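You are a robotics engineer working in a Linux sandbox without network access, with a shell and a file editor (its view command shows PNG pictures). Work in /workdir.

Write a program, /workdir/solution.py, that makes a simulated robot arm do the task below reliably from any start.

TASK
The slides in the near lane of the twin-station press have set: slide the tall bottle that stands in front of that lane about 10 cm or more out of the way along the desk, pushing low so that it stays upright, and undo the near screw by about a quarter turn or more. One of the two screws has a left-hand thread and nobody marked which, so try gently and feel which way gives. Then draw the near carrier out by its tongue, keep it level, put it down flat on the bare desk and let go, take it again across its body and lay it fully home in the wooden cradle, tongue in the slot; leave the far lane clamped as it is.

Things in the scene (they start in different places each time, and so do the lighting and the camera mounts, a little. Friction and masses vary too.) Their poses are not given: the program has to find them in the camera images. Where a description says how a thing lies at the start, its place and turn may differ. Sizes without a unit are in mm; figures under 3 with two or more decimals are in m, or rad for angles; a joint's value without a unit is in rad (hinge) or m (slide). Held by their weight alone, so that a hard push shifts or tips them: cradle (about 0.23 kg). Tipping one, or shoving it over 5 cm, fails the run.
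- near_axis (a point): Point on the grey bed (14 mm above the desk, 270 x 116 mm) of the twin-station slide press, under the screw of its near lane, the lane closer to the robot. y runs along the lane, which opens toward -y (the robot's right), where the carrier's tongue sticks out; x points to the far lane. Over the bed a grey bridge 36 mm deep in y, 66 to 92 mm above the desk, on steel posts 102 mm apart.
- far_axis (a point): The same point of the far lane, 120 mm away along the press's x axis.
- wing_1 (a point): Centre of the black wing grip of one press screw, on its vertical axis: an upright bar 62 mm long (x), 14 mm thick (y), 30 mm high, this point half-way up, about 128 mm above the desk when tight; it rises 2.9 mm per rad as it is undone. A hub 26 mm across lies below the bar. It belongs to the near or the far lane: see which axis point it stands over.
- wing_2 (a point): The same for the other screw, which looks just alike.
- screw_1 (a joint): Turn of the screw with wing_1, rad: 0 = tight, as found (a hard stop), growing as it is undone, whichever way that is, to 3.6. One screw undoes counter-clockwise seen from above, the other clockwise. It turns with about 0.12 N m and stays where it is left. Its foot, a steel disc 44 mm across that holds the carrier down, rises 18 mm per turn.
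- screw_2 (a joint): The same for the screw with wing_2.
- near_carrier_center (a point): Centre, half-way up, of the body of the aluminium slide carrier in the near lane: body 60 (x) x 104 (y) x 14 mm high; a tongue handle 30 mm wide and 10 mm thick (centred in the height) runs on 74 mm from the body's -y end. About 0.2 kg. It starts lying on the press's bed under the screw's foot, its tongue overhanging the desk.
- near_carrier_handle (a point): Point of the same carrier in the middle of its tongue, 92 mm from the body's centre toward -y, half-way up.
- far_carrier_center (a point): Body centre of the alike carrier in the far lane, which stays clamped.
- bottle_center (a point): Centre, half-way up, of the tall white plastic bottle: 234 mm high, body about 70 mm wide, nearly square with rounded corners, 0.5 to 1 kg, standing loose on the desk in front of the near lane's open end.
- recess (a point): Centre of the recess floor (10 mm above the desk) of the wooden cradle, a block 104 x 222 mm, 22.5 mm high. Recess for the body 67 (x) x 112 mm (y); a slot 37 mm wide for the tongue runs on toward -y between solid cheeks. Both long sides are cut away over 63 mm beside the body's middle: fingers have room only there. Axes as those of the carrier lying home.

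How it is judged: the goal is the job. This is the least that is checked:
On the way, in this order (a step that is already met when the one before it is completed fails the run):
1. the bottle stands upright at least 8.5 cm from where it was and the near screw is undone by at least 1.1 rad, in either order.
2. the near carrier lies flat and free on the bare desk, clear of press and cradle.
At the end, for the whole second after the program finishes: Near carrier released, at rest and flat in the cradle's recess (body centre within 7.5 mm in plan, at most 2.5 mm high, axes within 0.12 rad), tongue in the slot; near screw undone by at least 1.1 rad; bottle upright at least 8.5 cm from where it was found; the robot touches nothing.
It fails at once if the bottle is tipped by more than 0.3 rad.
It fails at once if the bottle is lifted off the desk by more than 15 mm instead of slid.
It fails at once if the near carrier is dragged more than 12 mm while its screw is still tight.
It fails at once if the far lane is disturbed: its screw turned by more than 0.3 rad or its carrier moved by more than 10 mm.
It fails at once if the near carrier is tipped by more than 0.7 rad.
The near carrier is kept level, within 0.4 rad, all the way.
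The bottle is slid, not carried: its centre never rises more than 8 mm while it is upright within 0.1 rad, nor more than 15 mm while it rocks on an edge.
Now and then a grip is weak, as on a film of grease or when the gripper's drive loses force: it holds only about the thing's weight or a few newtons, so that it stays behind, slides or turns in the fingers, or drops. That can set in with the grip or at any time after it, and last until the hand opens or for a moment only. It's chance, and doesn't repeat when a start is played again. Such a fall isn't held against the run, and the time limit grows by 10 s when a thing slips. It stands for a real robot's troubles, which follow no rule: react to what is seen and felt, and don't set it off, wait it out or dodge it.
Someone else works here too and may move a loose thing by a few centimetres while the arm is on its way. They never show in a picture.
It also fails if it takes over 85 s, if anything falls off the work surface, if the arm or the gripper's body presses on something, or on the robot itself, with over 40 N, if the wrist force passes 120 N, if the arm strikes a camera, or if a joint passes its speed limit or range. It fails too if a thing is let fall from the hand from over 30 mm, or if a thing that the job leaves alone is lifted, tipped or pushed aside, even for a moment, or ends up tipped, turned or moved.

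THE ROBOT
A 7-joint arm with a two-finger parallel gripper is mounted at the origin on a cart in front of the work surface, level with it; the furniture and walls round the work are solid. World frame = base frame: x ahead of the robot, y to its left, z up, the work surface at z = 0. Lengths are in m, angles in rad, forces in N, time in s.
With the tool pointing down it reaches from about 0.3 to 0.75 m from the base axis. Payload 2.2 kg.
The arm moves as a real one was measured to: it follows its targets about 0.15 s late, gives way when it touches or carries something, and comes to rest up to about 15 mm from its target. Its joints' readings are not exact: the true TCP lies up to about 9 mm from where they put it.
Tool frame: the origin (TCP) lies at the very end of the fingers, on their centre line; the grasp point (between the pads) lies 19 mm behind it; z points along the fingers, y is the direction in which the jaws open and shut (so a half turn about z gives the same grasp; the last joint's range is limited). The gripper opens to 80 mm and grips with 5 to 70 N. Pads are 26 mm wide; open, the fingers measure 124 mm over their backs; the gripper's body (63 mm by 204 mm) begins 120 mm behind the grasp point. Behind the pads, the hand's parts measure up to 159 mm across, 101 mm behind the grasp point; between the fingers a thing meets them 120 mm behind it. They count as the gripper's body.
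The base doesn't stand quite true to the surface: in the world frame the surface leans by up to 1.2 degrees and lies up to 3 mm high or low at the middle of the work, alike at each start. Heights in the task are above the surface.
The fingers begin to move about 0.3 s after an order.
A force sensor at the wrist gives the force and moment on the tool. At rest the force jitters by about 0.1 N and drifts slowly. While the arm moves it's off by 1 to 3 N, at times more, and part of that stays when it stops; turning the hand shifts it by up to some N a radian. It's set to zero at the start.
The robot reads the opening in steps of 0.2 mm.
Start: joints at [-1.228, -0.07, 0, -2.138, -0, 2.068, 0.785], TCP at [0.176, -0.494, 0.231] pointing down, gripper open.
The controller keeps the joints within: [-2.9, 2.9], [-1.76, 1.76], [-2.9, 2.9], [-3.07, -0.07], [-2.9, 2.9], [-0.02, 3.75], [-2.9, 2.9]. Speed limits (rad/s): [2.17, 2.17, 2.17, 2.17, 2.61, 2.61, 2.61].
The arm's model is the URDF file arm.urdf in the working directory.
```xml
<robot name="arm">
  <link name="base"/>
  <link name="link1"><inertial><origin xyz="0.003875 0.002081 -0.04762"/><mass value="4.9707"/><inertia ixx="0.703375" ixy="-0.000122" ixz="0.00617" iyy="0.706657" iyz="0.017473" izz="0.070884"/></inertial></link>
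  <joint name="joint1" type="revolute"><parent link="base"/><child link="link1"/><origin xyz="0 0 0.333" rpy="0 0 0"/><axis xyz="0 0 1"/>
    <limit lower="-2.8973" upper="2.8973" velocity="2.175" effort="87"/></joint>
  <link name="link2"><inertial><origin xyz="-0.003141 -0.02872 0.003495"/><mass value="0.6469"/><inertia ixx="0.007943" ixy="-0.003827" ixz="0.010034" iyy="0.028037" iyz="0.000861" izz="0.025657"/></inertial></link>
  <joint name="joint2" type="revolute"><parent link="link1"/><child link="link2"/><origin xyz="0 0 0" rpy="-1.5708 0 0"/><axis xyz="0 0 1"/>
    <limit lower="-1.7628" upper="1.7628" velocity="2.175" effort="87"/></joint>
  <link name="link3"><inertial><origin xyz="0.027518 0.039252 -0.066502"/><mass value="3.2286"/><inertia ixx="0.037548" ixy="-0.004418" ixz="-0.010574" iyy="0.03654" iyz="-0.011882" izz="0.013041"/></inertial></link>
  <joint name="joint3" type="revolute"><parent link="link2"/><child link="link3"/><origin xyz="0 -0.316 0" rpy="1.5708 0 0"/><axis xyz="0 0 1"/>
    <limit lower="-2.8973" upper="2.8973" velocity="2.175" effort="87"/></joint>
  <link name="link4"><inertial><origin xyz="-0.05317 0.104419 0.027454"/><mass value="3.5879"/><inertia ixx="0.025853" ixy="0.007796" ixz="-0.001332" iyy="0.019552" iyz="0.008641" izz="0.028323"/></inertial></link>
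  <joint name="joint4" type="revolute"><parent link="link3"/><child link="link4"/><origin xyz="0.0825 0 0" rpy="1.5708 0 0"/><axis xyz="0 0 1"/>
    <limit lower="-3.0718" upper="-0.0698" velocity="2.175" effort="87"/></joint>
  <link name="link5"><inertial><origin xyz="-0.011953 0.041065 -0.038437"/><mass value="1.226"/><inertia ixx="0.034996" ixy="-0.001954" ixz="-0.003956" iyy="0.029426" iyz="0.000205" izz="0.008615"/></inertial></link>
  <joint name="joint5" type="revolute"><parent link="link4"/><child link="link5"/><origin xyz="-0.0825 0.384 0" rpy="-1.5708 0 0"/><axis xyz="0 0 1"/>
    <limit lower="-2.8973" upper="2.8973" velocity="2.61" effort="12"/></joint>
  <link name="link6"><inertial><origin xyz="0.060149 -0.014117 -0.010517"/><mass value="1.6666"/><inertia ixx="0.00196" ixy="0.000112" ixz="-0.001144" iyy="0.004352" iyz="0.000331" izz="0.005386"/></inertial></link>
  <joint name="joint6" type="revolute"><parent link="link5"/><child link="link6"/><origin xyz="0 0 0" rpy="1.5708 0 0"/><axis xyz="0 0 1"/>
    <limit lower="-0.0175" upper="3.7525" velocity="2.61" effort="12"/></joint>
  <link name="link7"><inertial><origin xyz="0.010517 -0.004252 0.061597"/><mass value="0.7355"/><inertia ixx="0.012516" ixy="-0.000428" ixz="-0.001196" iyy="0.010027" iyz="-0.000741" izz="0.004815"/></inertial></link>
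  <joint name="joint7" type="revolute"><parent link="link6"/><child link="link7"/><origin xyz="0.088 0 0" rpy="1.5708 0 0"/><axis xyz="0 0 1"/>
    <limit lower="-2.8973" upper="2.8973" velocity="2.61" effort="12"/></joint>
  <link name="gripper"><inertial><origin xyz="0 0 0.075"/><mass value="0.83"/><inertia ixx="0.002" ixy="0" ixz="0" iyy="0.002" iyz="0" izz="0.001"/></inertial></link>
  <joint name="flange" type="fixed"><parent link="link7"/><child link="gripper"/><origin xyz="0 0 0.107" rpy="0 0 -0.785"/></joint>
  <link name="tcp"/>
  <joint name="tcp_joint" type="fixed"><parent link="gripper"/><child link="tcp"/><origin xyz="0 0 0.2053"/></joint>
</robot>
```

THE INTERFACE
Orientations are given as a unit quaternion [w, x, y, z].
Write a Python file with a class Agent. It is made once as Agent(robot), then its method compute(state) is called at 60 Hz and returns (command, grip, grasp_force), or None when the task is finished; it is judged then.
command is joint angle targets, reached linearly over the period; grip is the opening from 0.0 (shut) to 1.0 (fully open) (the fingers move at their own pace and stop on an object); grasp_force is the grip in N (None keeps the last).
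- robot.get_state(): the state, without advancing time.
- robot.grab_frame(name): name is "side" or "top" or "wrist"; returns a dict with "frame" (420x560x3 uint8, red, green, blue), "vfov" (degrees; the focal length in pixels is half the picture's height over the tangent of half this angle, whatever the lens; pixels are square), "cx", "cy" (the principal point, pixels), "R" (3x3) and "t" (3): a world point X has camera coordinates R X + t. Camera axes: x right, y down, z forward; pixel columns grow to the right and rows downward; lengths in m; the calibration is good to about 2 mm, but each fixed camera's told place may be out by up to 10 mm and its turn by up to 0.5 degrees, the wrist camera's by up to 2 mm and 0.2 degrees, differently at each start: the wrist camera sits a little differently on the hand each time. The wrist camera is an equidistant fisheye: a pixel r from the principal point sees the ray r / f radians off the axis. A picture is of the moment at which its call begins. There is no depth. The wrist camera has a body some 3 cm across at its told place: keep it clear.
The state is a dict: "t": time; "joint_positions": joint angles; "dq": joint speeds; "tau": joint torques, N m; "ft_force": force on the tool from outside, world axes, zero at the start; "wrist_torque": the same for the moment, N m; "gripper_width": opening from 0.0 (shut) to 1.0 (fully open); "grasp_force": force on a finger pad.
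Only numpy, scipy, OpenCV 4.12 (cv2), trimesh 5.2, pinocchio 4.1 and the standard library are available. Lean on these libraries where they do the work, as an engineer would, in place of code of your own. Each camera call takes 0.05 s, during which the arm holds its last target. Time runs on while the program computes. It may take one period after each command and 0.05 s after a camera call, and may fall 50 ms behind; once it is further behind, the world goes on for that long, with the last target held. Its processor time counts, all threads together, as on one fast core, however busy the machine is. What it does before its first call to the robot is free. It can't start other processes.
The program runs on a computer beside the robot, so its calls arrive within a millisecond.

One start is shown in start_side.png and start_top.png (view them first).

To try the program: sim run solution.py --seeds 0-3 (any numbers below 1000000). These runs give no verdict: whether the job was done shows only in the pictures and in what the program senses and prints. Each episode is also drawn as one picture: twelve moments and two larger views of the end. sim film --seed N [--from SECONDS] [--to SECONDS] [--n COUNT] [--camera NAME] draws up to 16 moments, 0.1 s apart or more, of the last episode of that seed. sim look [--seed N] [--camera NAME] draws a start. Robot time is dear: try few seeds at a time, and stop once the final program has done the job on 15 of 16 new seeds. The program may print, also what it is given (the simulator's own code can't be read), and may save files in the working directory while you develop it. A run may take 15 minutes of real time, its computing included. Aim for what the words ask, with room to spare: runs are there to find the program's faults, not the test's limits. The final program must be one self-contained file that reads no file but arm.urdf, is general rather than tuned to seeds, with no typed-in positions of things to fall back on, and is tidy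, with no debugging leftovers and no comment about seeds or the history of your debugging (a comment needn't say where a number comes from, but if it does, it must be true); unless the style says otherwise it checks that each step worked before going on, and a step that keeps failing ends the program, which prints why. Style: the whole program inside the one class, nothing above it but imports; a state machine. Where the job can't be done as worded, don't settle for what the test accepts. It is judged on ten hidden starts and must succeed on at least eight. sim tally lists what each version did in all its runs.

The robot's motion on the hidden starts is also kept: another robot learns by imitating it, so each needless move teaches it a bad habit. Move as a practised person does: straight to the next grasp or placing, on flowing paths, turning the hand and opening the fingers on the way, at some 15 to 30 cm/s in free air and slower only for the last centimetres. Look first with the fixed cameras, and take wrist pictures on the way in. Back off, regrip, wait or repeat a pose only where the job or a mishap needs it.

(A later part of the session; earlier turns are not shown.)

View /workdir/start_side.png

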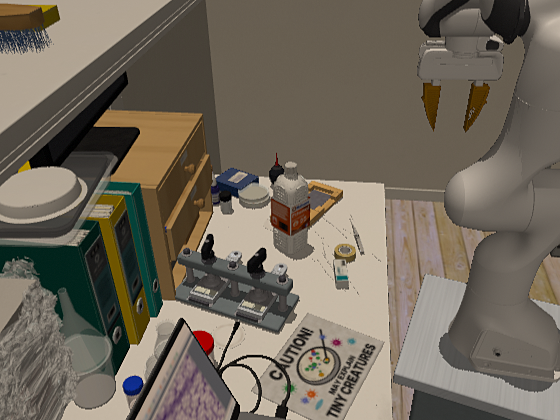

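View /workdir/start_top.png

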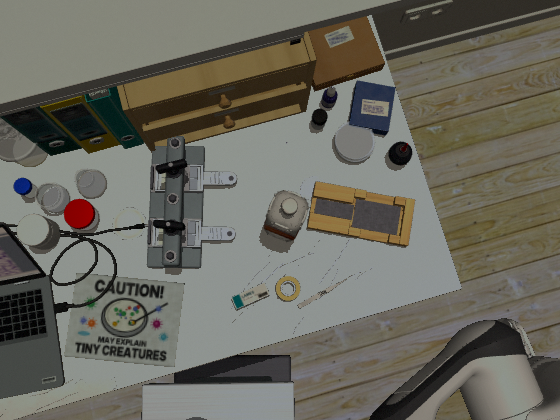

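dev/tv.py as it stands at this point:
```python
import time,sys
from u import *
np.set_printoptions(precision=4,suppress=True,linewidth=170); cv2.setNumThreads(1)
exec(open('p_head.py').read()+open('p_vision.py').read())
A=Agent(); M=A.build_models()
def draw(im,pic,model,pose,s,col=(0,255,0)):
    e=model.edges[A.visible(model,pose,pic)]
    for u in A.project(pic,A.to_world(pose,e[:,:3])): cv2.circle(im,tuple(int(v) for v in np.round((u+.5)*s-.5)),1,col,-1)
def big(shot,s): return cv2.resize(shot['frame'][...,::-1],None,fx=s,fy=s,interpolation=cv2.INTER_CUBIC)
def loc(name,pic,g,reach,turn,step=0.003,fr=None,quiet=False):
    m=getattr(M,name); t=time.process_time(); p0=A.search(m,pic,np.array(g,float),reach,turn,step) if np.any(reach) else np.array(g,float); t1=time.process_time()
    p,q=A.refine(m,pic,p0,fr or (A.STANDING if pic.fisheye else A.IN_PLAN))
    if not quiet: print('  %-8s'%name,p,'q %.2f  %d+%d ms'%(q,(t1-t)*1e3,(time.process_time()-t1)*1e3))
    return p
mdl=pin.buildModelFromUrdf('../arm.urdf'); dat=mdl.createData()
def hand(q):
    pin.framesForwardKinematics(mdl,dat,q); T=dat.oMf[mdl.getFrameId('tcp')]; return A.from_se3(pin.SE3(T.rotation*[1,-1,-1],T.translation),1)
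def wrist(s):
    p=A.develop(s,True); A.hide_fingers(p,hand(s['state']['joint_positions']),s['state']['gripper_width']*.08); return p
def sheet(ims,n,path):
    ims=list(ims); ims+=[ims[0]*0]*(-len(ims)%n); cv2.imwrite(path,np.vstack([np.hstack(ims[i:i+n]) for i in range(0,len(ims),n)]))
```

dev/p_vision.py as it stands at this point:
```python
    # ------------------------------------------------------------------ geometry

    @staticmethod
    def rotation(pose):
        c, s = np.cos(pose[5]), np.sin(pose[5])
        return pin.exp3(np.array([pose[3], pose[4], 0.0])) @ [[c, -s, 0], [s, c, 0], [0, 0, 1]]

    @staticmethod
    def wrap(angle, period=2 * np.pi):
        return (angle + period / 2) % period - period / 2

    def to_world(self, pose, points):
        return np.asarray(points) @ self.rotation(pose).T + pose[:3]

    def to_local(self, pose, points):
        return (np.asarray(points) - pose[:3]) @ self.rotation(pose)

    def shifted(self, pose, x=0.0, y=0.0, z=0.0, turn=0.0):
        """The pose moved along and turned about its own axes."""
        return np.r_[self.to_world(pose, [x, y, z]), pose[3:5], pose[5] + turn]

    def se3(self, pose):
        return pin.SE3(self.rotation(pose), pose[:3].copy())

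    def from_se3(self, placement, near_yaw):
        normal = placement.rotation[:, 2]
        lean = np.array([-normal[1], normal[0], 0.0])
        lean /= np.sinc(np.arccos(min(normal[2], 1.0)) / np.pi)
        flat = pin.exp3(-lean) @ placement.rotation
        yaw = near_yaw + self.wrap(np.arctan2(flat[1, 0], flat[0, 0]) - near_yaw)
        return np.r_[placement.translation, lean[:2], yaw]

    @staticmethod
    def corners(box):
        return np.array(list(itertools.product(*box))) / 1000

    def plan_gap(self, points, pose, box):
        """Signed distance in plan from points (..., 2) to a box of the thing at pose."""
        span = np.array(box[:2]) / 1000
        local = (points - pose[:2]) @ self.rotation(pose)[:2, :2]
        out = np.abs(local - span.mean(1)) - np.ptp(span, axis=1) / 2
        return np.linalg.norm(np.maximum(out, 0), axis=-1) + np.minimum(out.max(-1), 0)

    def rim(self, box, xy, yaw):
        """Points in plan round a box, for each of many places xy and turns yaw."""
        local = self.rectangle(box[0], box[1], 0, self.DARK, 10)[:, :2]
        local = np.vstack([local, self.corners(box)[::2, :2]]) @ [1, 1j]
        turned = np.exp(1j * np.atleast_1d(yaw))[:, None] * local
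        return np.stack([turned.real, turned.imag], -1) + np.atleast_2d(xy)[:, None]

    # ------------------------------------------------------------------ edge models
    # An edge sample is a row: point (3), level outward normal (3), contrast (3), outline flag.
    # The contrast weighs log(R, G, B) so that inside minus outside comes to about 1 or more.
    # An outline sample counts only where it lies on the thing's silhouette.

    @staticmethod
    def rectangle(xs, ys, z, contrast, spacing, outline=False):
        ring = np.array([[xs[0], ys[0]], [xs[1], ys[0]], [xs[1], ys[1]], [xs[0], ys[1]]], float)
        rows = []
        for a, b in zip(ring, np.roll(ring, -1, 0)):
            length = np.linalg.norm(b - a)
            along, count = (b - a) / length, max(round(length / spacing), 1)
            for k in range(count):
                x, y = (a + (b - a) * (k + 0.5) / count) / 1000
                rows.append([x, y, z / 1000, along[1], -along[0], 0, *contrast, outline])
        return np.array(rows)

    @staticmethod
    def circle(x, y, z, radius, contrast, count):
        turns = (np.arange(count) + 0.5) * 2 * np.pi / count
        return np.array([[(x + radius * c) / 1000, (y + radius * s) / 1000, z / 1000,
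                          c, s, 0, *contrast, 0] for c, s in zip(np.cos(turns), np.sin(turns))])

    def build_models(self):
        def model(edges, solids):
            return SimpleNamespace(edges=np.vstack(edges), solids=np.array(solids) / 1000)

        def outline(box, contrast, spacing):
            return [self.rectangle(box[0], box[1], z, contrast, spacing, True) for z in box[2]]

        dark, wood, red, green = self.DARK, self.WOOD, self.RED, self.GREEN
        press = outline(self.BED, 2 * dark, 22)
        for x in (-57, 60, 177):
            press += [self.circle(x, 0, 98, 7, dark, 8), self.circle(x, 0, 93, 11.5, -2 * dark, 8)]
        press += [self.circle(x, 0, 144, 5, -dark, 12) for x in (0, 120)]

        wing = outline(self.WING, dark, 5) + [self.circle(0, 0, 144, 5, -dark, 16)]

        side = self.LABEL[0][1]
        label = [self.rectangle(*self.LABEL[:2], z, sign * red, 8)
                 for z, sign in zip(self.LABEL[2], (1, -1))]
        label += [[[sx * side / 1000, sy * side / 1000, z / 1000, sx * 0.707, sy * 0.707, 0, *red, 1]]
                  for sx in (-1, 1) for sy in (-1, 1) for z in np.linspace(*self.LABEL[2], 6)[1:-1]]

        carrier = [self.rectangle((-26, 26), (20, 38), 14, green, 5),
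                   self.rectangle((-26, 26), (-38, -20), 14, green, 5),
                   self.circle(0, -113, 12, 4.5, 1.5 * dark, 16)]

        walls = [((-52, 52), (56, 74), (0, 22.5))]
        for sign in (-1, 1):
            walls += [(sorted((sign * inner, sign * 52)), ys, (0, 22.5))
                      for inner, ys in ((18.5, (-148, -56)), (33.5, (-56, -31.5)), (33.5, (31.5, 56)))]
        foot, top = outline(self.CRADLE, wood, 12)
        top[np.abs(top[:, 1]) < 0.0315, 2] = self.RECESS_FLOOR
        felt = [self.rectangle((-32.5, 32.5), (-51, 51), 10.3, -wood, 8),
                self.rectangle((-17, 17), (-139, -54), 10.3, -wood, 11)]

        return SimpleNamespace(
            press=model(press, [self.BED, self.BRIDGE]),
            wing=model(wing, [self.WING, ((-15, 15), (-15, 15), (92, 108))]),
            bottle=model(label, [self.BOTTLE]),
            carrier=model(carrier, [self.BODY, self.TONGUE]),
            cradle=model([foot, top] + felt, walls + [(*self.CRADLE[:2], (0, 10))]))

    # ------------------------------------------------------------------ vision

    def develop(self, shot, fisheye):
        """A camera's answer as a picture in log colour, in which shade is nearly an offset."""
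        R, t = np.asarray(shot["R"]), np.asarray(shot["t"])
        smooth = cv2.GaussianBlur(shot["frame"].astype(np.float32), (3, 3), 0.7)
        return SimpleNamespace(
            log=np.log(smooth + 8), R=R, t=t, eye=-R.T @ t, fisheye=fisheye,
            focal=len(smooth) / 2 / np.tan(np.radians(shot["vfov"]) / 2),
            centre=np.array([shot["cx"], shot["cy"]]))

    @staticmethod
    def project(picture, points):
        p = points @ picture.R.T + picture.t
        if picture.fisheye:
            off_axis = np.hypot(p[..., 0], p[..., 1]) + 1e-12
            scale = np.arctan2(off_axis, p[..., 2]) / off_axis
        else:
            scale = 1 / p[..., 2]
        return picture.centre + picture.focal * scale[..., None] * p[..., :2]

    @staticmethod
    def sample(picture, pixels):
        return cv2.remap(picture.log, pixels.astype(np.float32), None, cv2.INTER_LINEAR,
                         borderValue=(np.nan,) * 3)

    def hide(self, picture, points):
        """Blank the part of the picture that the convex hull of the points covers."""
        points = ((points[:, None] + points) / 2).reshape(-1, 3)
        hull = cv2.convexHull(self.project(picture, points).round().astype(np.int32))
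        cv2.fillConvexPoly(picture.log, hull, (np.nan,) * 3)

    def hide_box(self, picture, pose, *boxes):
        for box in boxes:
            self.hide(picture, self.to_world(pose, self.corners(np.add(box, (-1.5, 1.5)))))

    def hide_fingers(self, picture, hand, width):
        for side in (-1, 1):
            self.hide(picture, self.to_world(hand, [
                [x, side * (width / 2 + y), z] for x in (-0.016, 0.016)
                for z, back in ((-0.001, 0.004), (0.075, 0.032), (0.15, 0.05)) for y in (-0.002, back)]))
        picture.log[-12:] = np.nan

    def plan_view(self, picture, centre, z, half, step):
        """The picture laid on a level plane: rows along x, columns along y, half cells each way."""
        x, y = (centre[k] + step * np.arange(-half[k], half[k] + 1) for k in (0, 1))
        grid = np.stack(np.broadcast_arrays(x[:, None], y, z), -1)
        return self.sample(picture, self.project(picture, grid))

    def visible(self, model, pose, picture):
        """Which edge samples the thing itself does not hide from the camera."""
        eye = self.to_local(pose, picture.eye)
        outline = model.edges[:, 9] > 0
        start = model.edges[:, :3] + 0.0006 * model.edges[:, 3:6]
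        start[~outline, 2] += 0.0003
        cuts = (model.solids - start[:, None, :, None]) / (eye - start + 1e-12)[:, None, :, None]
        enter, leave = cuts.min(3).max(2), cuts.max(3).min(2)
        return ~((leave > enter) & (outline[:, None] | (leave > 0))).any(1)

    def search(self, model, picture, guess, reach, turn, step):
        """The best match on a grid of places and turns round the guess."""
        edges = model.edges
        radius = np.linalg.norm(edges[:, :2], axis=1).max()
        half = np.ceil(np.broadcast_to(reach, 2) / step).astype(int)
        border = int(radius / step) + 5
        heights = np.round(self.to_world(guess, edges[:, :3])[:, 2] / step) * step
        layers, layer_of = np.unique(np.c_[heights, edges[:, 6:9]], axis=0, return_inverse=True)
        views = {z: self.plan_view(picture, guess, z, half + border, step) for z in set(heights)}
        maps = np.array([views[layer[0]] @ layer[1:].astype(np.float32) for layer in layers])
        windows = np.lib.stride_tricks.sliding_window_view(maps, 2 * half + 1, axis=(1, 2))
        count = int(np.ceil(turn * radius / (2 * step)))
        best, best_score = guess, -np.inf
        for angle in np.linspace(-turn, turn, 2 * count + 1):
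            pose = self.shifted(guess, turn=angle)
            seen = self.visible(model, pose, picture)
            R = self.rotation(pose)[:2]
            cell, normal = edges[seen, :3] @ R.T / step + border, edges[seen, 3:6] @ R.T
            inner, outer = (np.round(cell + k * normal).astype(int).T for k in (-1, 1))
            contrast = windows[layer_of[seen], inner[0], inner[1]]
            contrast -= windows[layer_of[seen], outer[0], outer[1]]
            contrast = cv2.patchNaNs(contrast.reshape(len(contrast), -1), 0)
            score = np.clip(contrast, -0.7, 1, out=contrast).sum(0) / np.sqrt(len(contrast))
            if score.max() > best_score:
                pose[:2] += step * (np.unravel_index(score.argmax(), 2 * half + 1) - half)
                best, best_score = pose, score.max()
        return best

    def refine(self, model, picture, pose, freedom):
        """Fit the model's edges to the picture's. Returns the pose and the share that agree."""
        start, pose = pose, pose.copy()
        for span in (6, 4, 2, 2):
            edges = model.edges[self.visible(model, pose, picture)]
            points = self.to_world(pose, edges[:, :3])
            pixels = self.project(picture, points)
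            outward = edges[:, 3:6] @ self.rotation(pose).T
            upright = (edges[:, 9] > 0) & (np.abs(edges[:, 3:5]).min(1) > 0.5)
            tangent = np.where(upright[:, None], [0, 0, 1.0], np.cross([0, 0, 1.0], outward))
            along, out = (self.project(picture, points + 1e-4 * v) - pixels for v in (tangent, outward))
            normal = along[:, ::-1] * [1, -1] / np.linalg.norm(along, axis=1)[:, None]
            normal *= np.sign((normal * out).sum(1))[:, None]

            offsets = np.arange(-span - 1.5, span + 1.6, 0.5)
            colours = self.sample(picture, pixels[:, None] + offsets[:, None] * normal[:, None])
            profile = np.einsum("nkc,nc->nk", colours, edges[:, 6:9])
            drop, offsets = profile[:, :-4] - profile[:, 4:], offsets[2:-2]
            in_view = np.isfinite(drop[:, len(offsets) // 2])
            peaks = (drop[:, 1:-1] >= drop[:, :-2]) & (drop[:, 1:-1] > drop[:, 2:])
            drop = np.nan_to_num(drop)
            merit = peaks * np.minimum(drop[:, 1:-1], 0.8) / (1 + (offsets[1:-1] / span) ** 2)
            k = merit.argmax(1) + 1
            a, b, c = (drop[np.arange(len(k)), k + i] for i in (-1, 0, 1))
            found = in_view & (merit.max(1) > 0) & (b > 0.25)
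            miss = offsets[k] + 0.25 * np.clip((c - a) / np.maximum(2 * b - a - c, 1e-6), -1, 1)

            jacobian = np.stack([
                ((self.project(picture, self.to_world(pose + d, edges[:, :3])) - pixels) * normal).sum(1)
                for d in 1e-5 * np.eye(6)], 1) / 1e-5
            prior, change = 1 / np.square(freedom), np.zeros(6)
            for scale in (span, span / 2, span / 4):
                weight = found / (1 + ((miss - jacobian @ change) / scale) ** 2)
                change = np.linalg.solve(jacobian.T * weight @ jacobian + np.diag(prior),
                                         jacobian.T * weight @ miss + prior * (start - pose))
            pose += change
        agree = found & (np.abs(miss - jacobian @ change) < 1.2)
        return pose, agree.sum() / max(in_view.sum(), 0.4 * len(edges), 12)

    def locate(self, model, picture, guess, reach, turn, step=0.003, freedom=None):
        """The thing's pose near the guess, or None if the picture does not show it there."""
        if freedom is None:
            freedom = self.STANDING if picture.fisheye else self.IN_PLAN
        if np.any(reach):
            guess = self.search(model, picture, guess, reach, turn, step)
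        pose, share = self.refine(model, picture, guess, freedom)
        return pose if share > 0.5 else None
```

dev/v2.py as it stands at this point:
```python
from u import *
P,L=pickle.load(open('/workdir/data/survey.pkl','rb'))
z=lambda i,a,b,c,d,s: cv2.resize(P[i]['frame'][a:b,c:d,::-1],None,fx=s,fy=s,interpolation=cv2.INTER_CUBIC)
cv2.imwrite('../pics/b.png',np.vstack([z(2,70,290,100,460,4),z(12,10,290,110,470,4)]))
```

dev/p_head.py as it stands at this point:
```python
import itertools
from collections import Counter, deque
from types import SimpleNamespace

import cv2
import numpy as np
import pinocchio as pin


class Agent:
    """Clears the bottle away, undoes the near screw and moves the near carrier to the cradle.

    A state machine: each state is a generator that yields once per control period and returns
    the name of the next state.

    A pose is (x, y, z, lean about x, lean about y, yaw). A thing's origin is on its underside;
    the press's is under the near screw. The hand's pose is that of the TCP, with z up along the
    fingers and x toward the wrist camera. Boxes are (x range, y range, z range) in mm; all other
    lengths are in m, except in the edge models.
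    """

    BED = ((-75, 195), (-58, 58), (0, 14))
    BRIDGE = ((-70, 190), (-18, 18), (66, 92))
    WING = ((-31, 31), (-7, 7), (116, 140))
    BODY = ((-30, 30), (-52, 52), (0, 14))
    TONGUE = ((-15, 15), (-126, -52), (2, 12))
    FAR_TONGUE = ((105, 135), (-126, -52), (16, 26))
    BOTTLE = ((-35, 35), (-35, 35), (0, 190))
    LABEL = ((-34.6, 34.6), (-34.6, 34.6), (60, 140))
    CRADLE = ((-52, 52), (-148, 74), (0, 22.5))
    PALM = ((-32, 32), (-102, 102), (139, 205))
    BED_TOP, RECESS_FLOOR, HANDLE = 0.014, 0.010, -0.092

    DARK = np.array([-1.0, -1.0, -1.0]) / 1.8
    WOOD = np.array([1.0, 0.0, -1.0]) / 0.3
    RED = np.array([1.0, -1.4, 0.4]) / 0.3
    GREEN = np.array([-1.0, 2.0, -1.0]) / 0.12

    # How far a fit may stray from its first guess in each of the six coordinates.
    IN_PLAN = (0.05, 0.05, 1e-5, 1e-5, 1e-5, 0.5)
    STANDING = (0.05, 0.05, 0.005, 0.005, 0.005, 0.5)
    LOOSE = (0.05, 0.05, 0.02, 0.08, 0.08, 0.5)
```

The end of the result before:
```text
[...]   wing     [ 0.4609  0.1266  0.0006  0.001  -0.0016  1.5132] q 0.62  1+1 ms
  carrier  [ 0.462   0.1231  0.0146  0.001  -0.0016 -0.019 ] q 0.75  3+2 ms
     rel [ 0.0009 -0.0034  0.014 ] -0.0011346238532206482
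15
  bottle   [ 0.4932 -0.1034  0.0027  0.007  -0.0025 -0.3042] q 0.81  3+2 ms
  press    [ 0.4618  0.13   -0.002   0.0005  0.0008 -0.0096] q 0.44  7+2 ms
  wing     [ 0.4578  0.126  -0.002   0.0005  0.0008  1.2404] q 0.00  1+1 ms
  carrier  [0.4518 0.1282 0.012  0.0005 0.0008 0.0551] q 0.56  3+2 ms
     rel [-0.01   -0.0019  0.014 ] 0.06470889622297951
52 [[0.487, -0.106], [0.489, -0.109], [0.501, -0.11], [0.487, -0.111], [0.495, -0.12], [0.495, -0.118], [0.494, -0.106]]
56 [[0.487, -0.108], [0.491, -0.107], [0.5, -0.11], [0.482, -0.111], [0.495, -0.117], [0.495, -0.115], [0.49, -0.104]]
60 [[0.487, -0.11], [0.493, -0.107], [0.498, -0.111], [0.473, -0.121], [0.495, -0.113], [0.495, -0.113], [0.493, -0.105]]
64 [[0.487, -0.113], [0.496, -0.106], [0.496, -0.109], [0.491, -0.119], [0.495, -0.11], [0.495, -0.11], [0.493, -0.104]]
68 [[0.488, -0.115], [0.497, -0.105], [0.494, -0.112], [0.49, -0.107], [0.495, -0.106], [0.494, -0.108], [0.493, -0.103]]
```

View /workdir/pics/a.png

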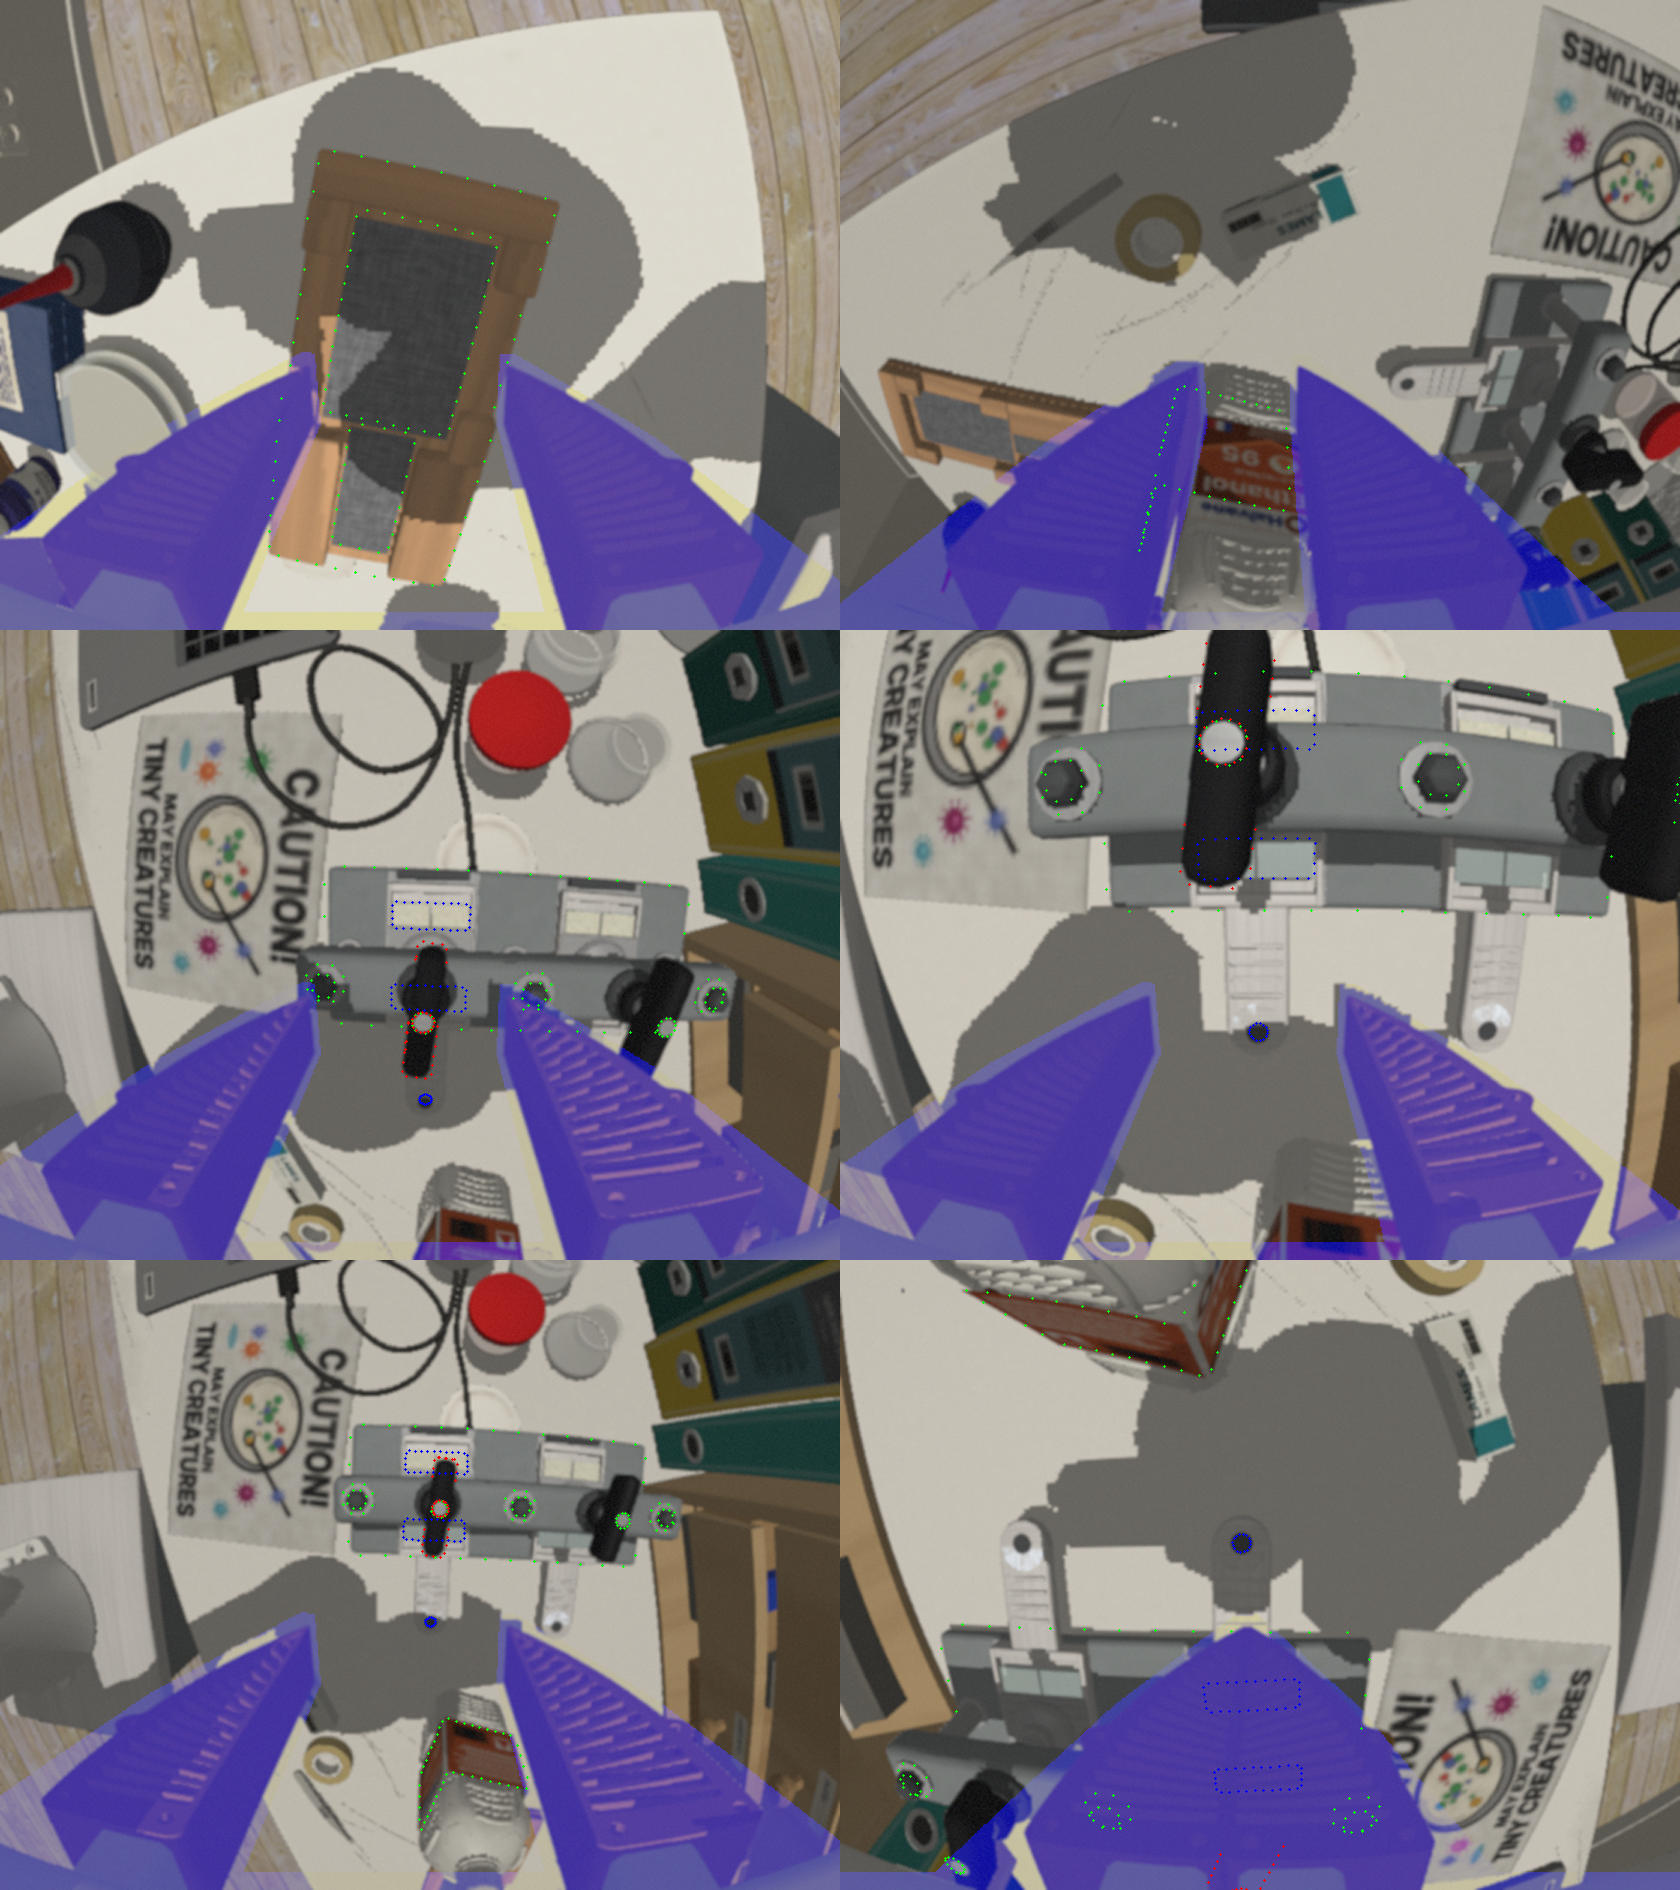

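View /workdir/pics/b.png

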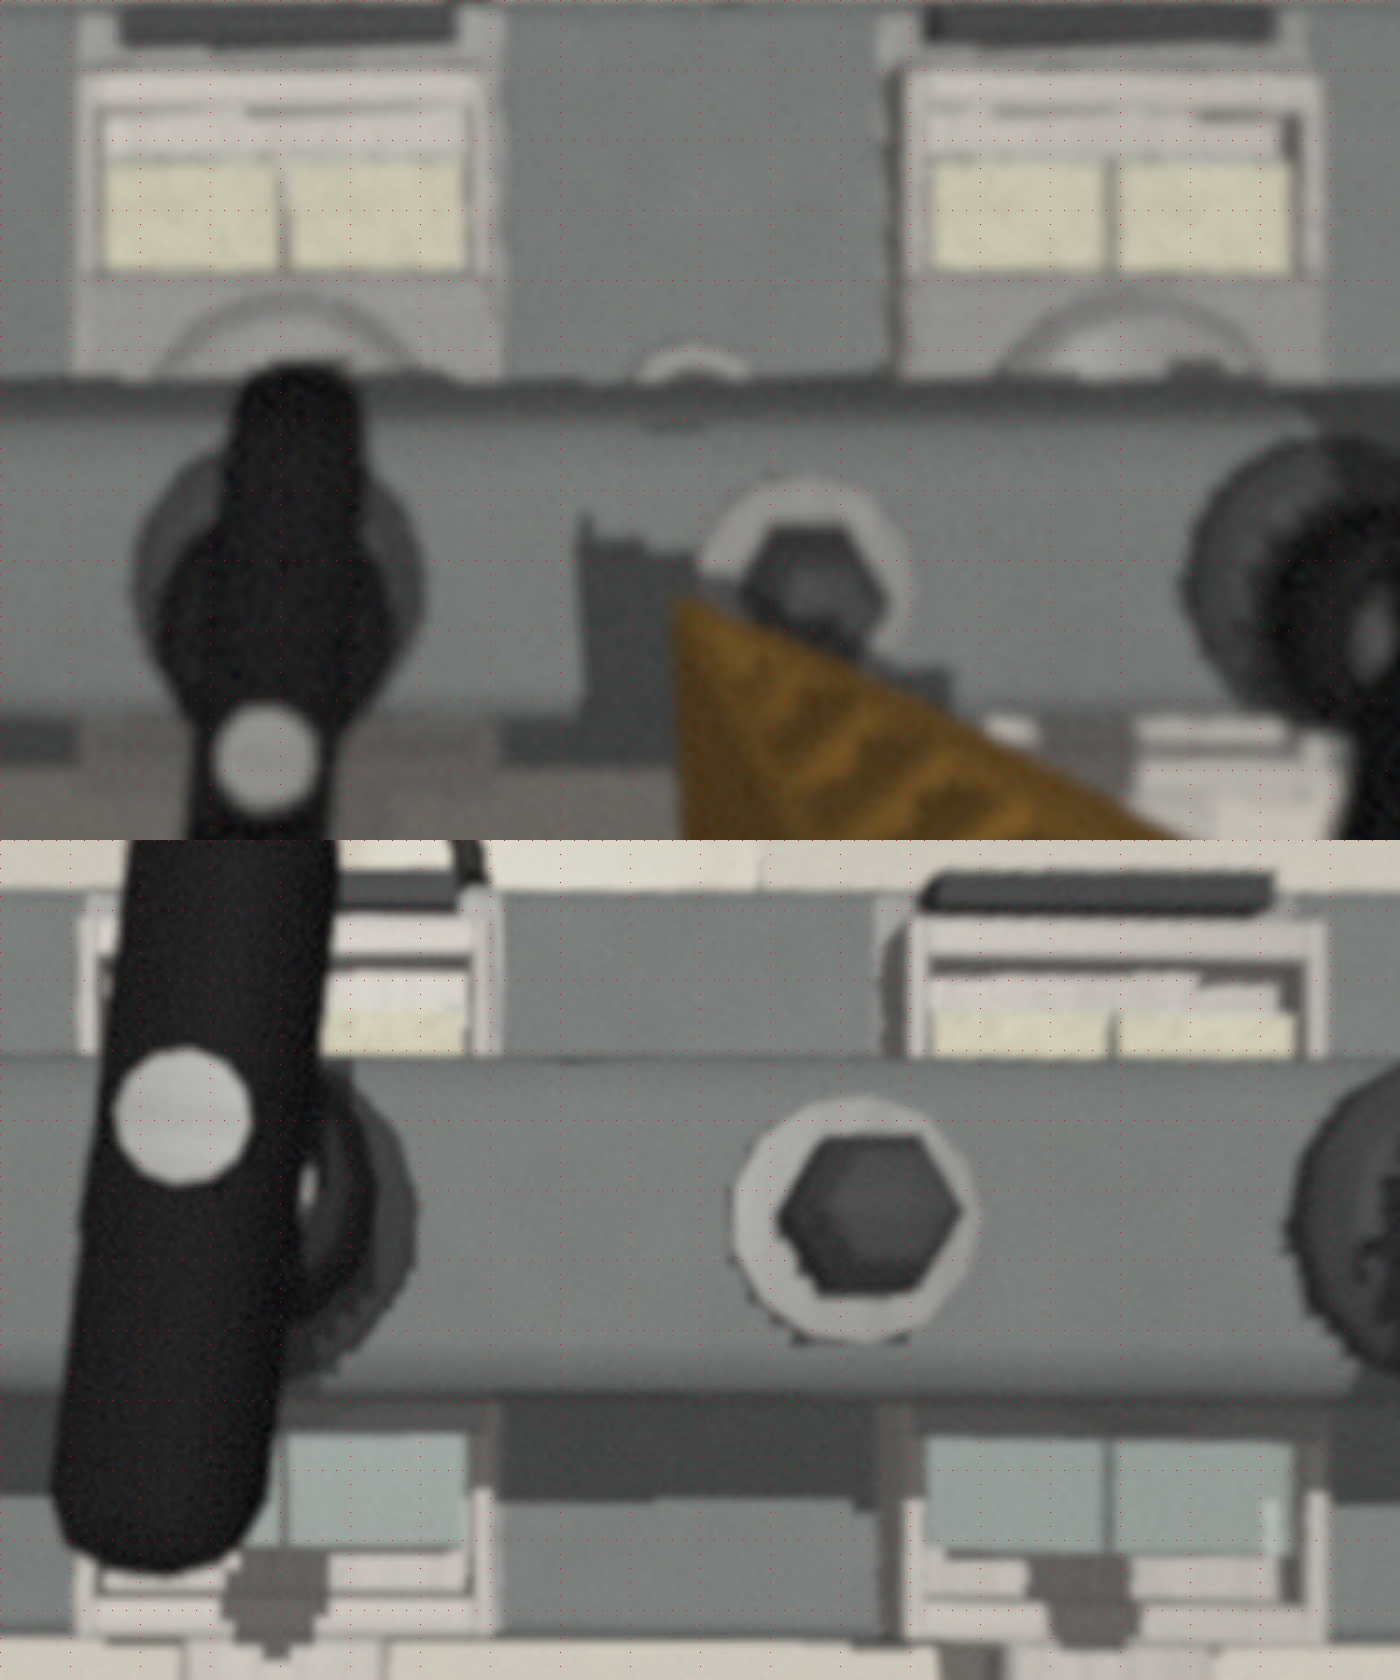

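```bash
cd /workdir/dev; python - <<'E'
s=open('p_vision.py').read()
a=s.index('        side = self.LABEL[0][1]'); b=s.index('        carrier = [self.rect')
s=s[:a]+'''        lower, upper = (self.rectangle(*self.LABEL[:2], z, sign * red, 8)
                        for z, sign in zip(self.LABEL[2], (1, -1)))
        upper[np.abs(upper[:, 3]) > 0.5, 2] -= 0.016  # a white heading on front and back
        uprights = [[x, y, z / 1000, np.sign(x) * 0.707, np.sign(y) * 0.707, 0, *red, True]
                    for x, y, _ in self.corners(self.LABEL)[::2]
                    for z in np.linspace(*self.LABEL[2], 9)[1:-2]]

'''+s[b:]
s=s.replace('model(label, [self.BOTTLE])','model([lower, upper, uprights], [self.BOTTLE])')
open('p_vision.py','w').write(s)
E
cat > cal.py <<'E'
from tv import *
import re
src=open('p_head.py').read()+open('p_vision.py').read()
src=src.replace("agree = found & (np.abs(miss - jacobian @ change) < 1.2)","agree = found / (1+((miss - jacobian @ change)/0.8)**2)")
def calibrate(name,subs,x,data,fr,rounds=(1,1,.5,.5,.25)):
    for a,b in subs: assert a in src,a
    def ev(x):
        s=src
        for a,b in subs: s=s.replace(a,b.format(**x))
        g={}; exec(s,g); B=g['Agent'](); m=getattr(B.build_models(),name)
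        r=[B.refine(m,p,q,fr if p.fisheye else A.IN_PLAN) for p,q in data]; return np.mean([v[1] for v in r]),r
    best=ev(x)[0]; print(name,'start',best)
    for st in rounds:
        for k in x:
            for sg in (1,-1):
                while True:
                    y=dict(x); y[k]+=sg*st; v=ev(y)[0]
                    if v>best+1e-4: best,x=v,y
                    else: break
    print(name,best,x); [print('   ',p,round(q,2)) for p,q in ev(x)[1]]
if __name__=='__main__':
    P,L=pickle.load(open('/workdir/data/survey.pkl','rb')); W=[wrist(s) for s in P]
    calibrate('press',[("(-57, 60, 177)","(60-{b}, 60, 60+{b})"),("98, 7,","{bz}, {br},"),("93, 11.5,","93, {wr},"),("144, 5,","{dz}, {dr},")],dict(b=117,bz=98,br=7,wr=11,dz=144,dr=5),[(W[i],np.array([.46,.1267,0,0,0,-.018])) for i in range(9,15)],A.STANDING)
    calibrate('wing',[("((-31, 31), (-7, 7), (116, 140))","((-{l}, {l}), (-{w}, {w}), ({a}, {b}))")],dict(l=31,w=7,a=116,b=140),[(W[i],np.array([.46,.1267,0,0,0,1.47])) for i in range(9,15)],A.IN_PLAN)
    calibrate('cradle',[("(-32.5, 32.5), (-51, 51)","(-{w}, {w}), (-{a}, {b})"),("(-17, 17), (-139, -54)","(-{v}, {v}), (-{c}, -{d})"),("(-148, 74), (0, 22.5))\n","({e}-222, {e}), (0, 22.5))\n"),("(56, 74)","(56, {e})"),("(-148, -56)","({e}-222, -56)")],dict(w=32.5,a=51,b=51,v=17,c=139,d=54,e=74),[(W[i],np.array([.506,-.363,0,0,0,2.918])) for i in range(5)],A.STANDING)
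    S=[A.develop(load(i)['side'],False) for i in range(8)]
    calibrate('bottle',[("(-34.6, 34.6), (-34.6, 34.6), (60, 140)","(-{w}, {w}), (-{v}, {v}), ({a}, {b})"),("((-35, 35), (-35, 35)","((-{w}-.2, {w}+.2), (-{v}-.2, {v}+.2)"),("-= 0.016","-= {h}/1000")],dict(w=34.5,v=34.5,a=63,b=142,h=16),[(W[i],np.array([.494,-.109,0,0,0,-.3])) for i in (3,5,6,7,9,11,13,15)]+[(s,loc('bottle',s,[.5,-.1,0,0,0,0],.1,.6,.005,quiet=True)) for s in S],A.IN_PLAN)
    calibrate('carrier',[("(-26, 26), (20, 38), 14","(-{w}, {w}), ({a}, 38), {z}"),("(-26, 26), (-38, -20), 14","(-{w}, {w}), (-{c}, -{b}), {z}"),("-113, 12, 4.5","-{h}, 12, {r}")],dict(w=26,a=22,b=22,c=38,z=13,h=113,r=4.5),[(W[i],np.array([.4605,.125,.014,0,0,-.014])) for i in (9,10,11,12,13,14)],A.IN_PLAN)
E
export OMP_NUM_THREADS=1; time python cal.py
```

```text
press start 0.5165706256183372
press 0.5519772911465554 {'b': 117.5, 'bz': 99.5, 'br': 7.5, 'wr': 12, 'dz': 144.5, 'dr': 5}
    [ 0.4601  0.1265 -0.0016  0.0035 -0.0016 -0.0189] 0.58
    [ 0.4599  0.1274 -0.0019  0.0022 -0.0004 -0.0206] 0.56
    [ 0.4596  0.1254 -0.0027  0.0003 -0.002  -0.0156] 0.55
    [ 0.4585  0.1263 -0.002  -0.0011  0.0006 -0.0135] 0.44
    [ 0.4606  0.1252 -0.0018  0.0026 -0.0024 -0.0199] 0.63
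    [ 0.4612  0.1267 -0.0005  0.001  -0.0019 -0.0166] 0.55
wing start 0.5191188448608336
wing 0.753729372068559 {'l': 28.25, 'w': 6, 'a': 113.25, 'b': 142}
    [ 0.4598  0.1267 -0.     -0.     -0.      1.4394] 0.8
    [ 0.4599  0.1277  0.     -0.      0.      1.4291] 0.85
    [ 0.4595  0.1257  0.     -0.     -0.      1.4432] 0.81
    [ 0.4589  0.1262  0.     -0.     -0.      1.4419] 0.57
    [ 0.4602  0.1256  0.      0.     -0.      1.4449] 0.77
    [ 0.4606  0.1267 -0.      0.     -0.      1.4415] 0.72
cradle start 0.7341723825166055
cradle 0.8475653336781914 {'w': 32.25, 'a': 53.5, 'b': 47.5, 'v': 16.75, 'c': 139.5, 'd': 56.5, 'e': 74}
    [ 0.5071 -0.3632  0.0011 -0.0032  0.0003  2.9185] 0.87
    [ 0.5068 -0.3621  0.0023 -0.008   0.0017  2.9193] 0.83
    [ 0.5048 -0.365   0.003  -0.0044 -0.0022  2.9186] 0.82
    [ 0.5039 -0.3679 -0.0011 -0.0003 -0.0005  2.914 ] 0.89
    [ 0.5065 -0.3676  0.0023 -0.0038  0.0005  2.9132] 0.84
bottle start 0.6608617095229024
bottle 0.7275797963406904 {'w': 33.0, 'v': 33.25, 'a': 61.5, 'b': 142, 'h': 16.25}
    [ 0.4884 -0.1132 -0.      0.     -0.     -0.2928] 0.82
    [ 0.494  -0.1109 -0.     -0.     -0.     -0.3712] 0.32
    [ 0.4938 -0.1089 -0.      0.     -0.     -0.3155] 0.6
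    [ 0.4938 -0.1073 -0.      0.     -0.     -0.2739] 0.72
    [ 0.4936 -0.1094  0.      0.     -0.     -0.312 ] 0.73
    [ 0.4917 -0.1082  0.      0.     -0.     -0.2917] 0.62
    [ 0.4927 -0.1095 -0.     -0.     -0.     -0.2987] 0.66
    [ 0.4912 -0.1052 -0.      0.     -0.     -0.2986] 0.33
    [ 0.4751 -0.0772 -0.      0.     -0.     -0.2983] 0.95
    [ 0.5091 -0.0758 -0.     -0.      0.      0.4733] 0.68
    [ 0.4814 -0.0874  0.      0.     -0.     -0.2276] 0.91
    [ 0.5054 -0.1341  0.      0.     -0.      0.3725] 0.84
    [ 0.4894 -0.0865 -0.     -0.     -0.     -0.0694] 0.88
    [ 0.4896 -0.0702 -0.     -0.      0.      0.1141] 0.85
    [ 0.4876 -0.1191  0.      0.      0.      0.1564] 0.8
    [ 0.4827 -0.0659 -0.      0.     -0.     -0.4165] 0.93
carrier start 0.9163289381447494
carrier 0.924978488365552 {'w': 26, 'a': 22, 'b': 22, 'c': 38, 'z': 13, 'h': 115.5, 'r': 4.75}
    [ 0.4606  0.1263  0.014   0.     -0.     -0.0134] 0.93
    [ 0.4606  0.1271  0.014   0.     -0.     -0.0136] 0.98
    [ 0.4603  0.1258  0.014   0.     -0.     -0.0167] 0.95
    [ 0.4601  0.1276  0.014  -0.      0.     -0.0194] 0.85
    [ 0.4607  0.1257  0.014   0.      0.     -0.0119] 0.93
    [ 0.461   0.1283  0.014   0.      0.     -0.0083] 0.9

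real	0m9.763s
user	0m9.592s
sys	0m0.116s
```

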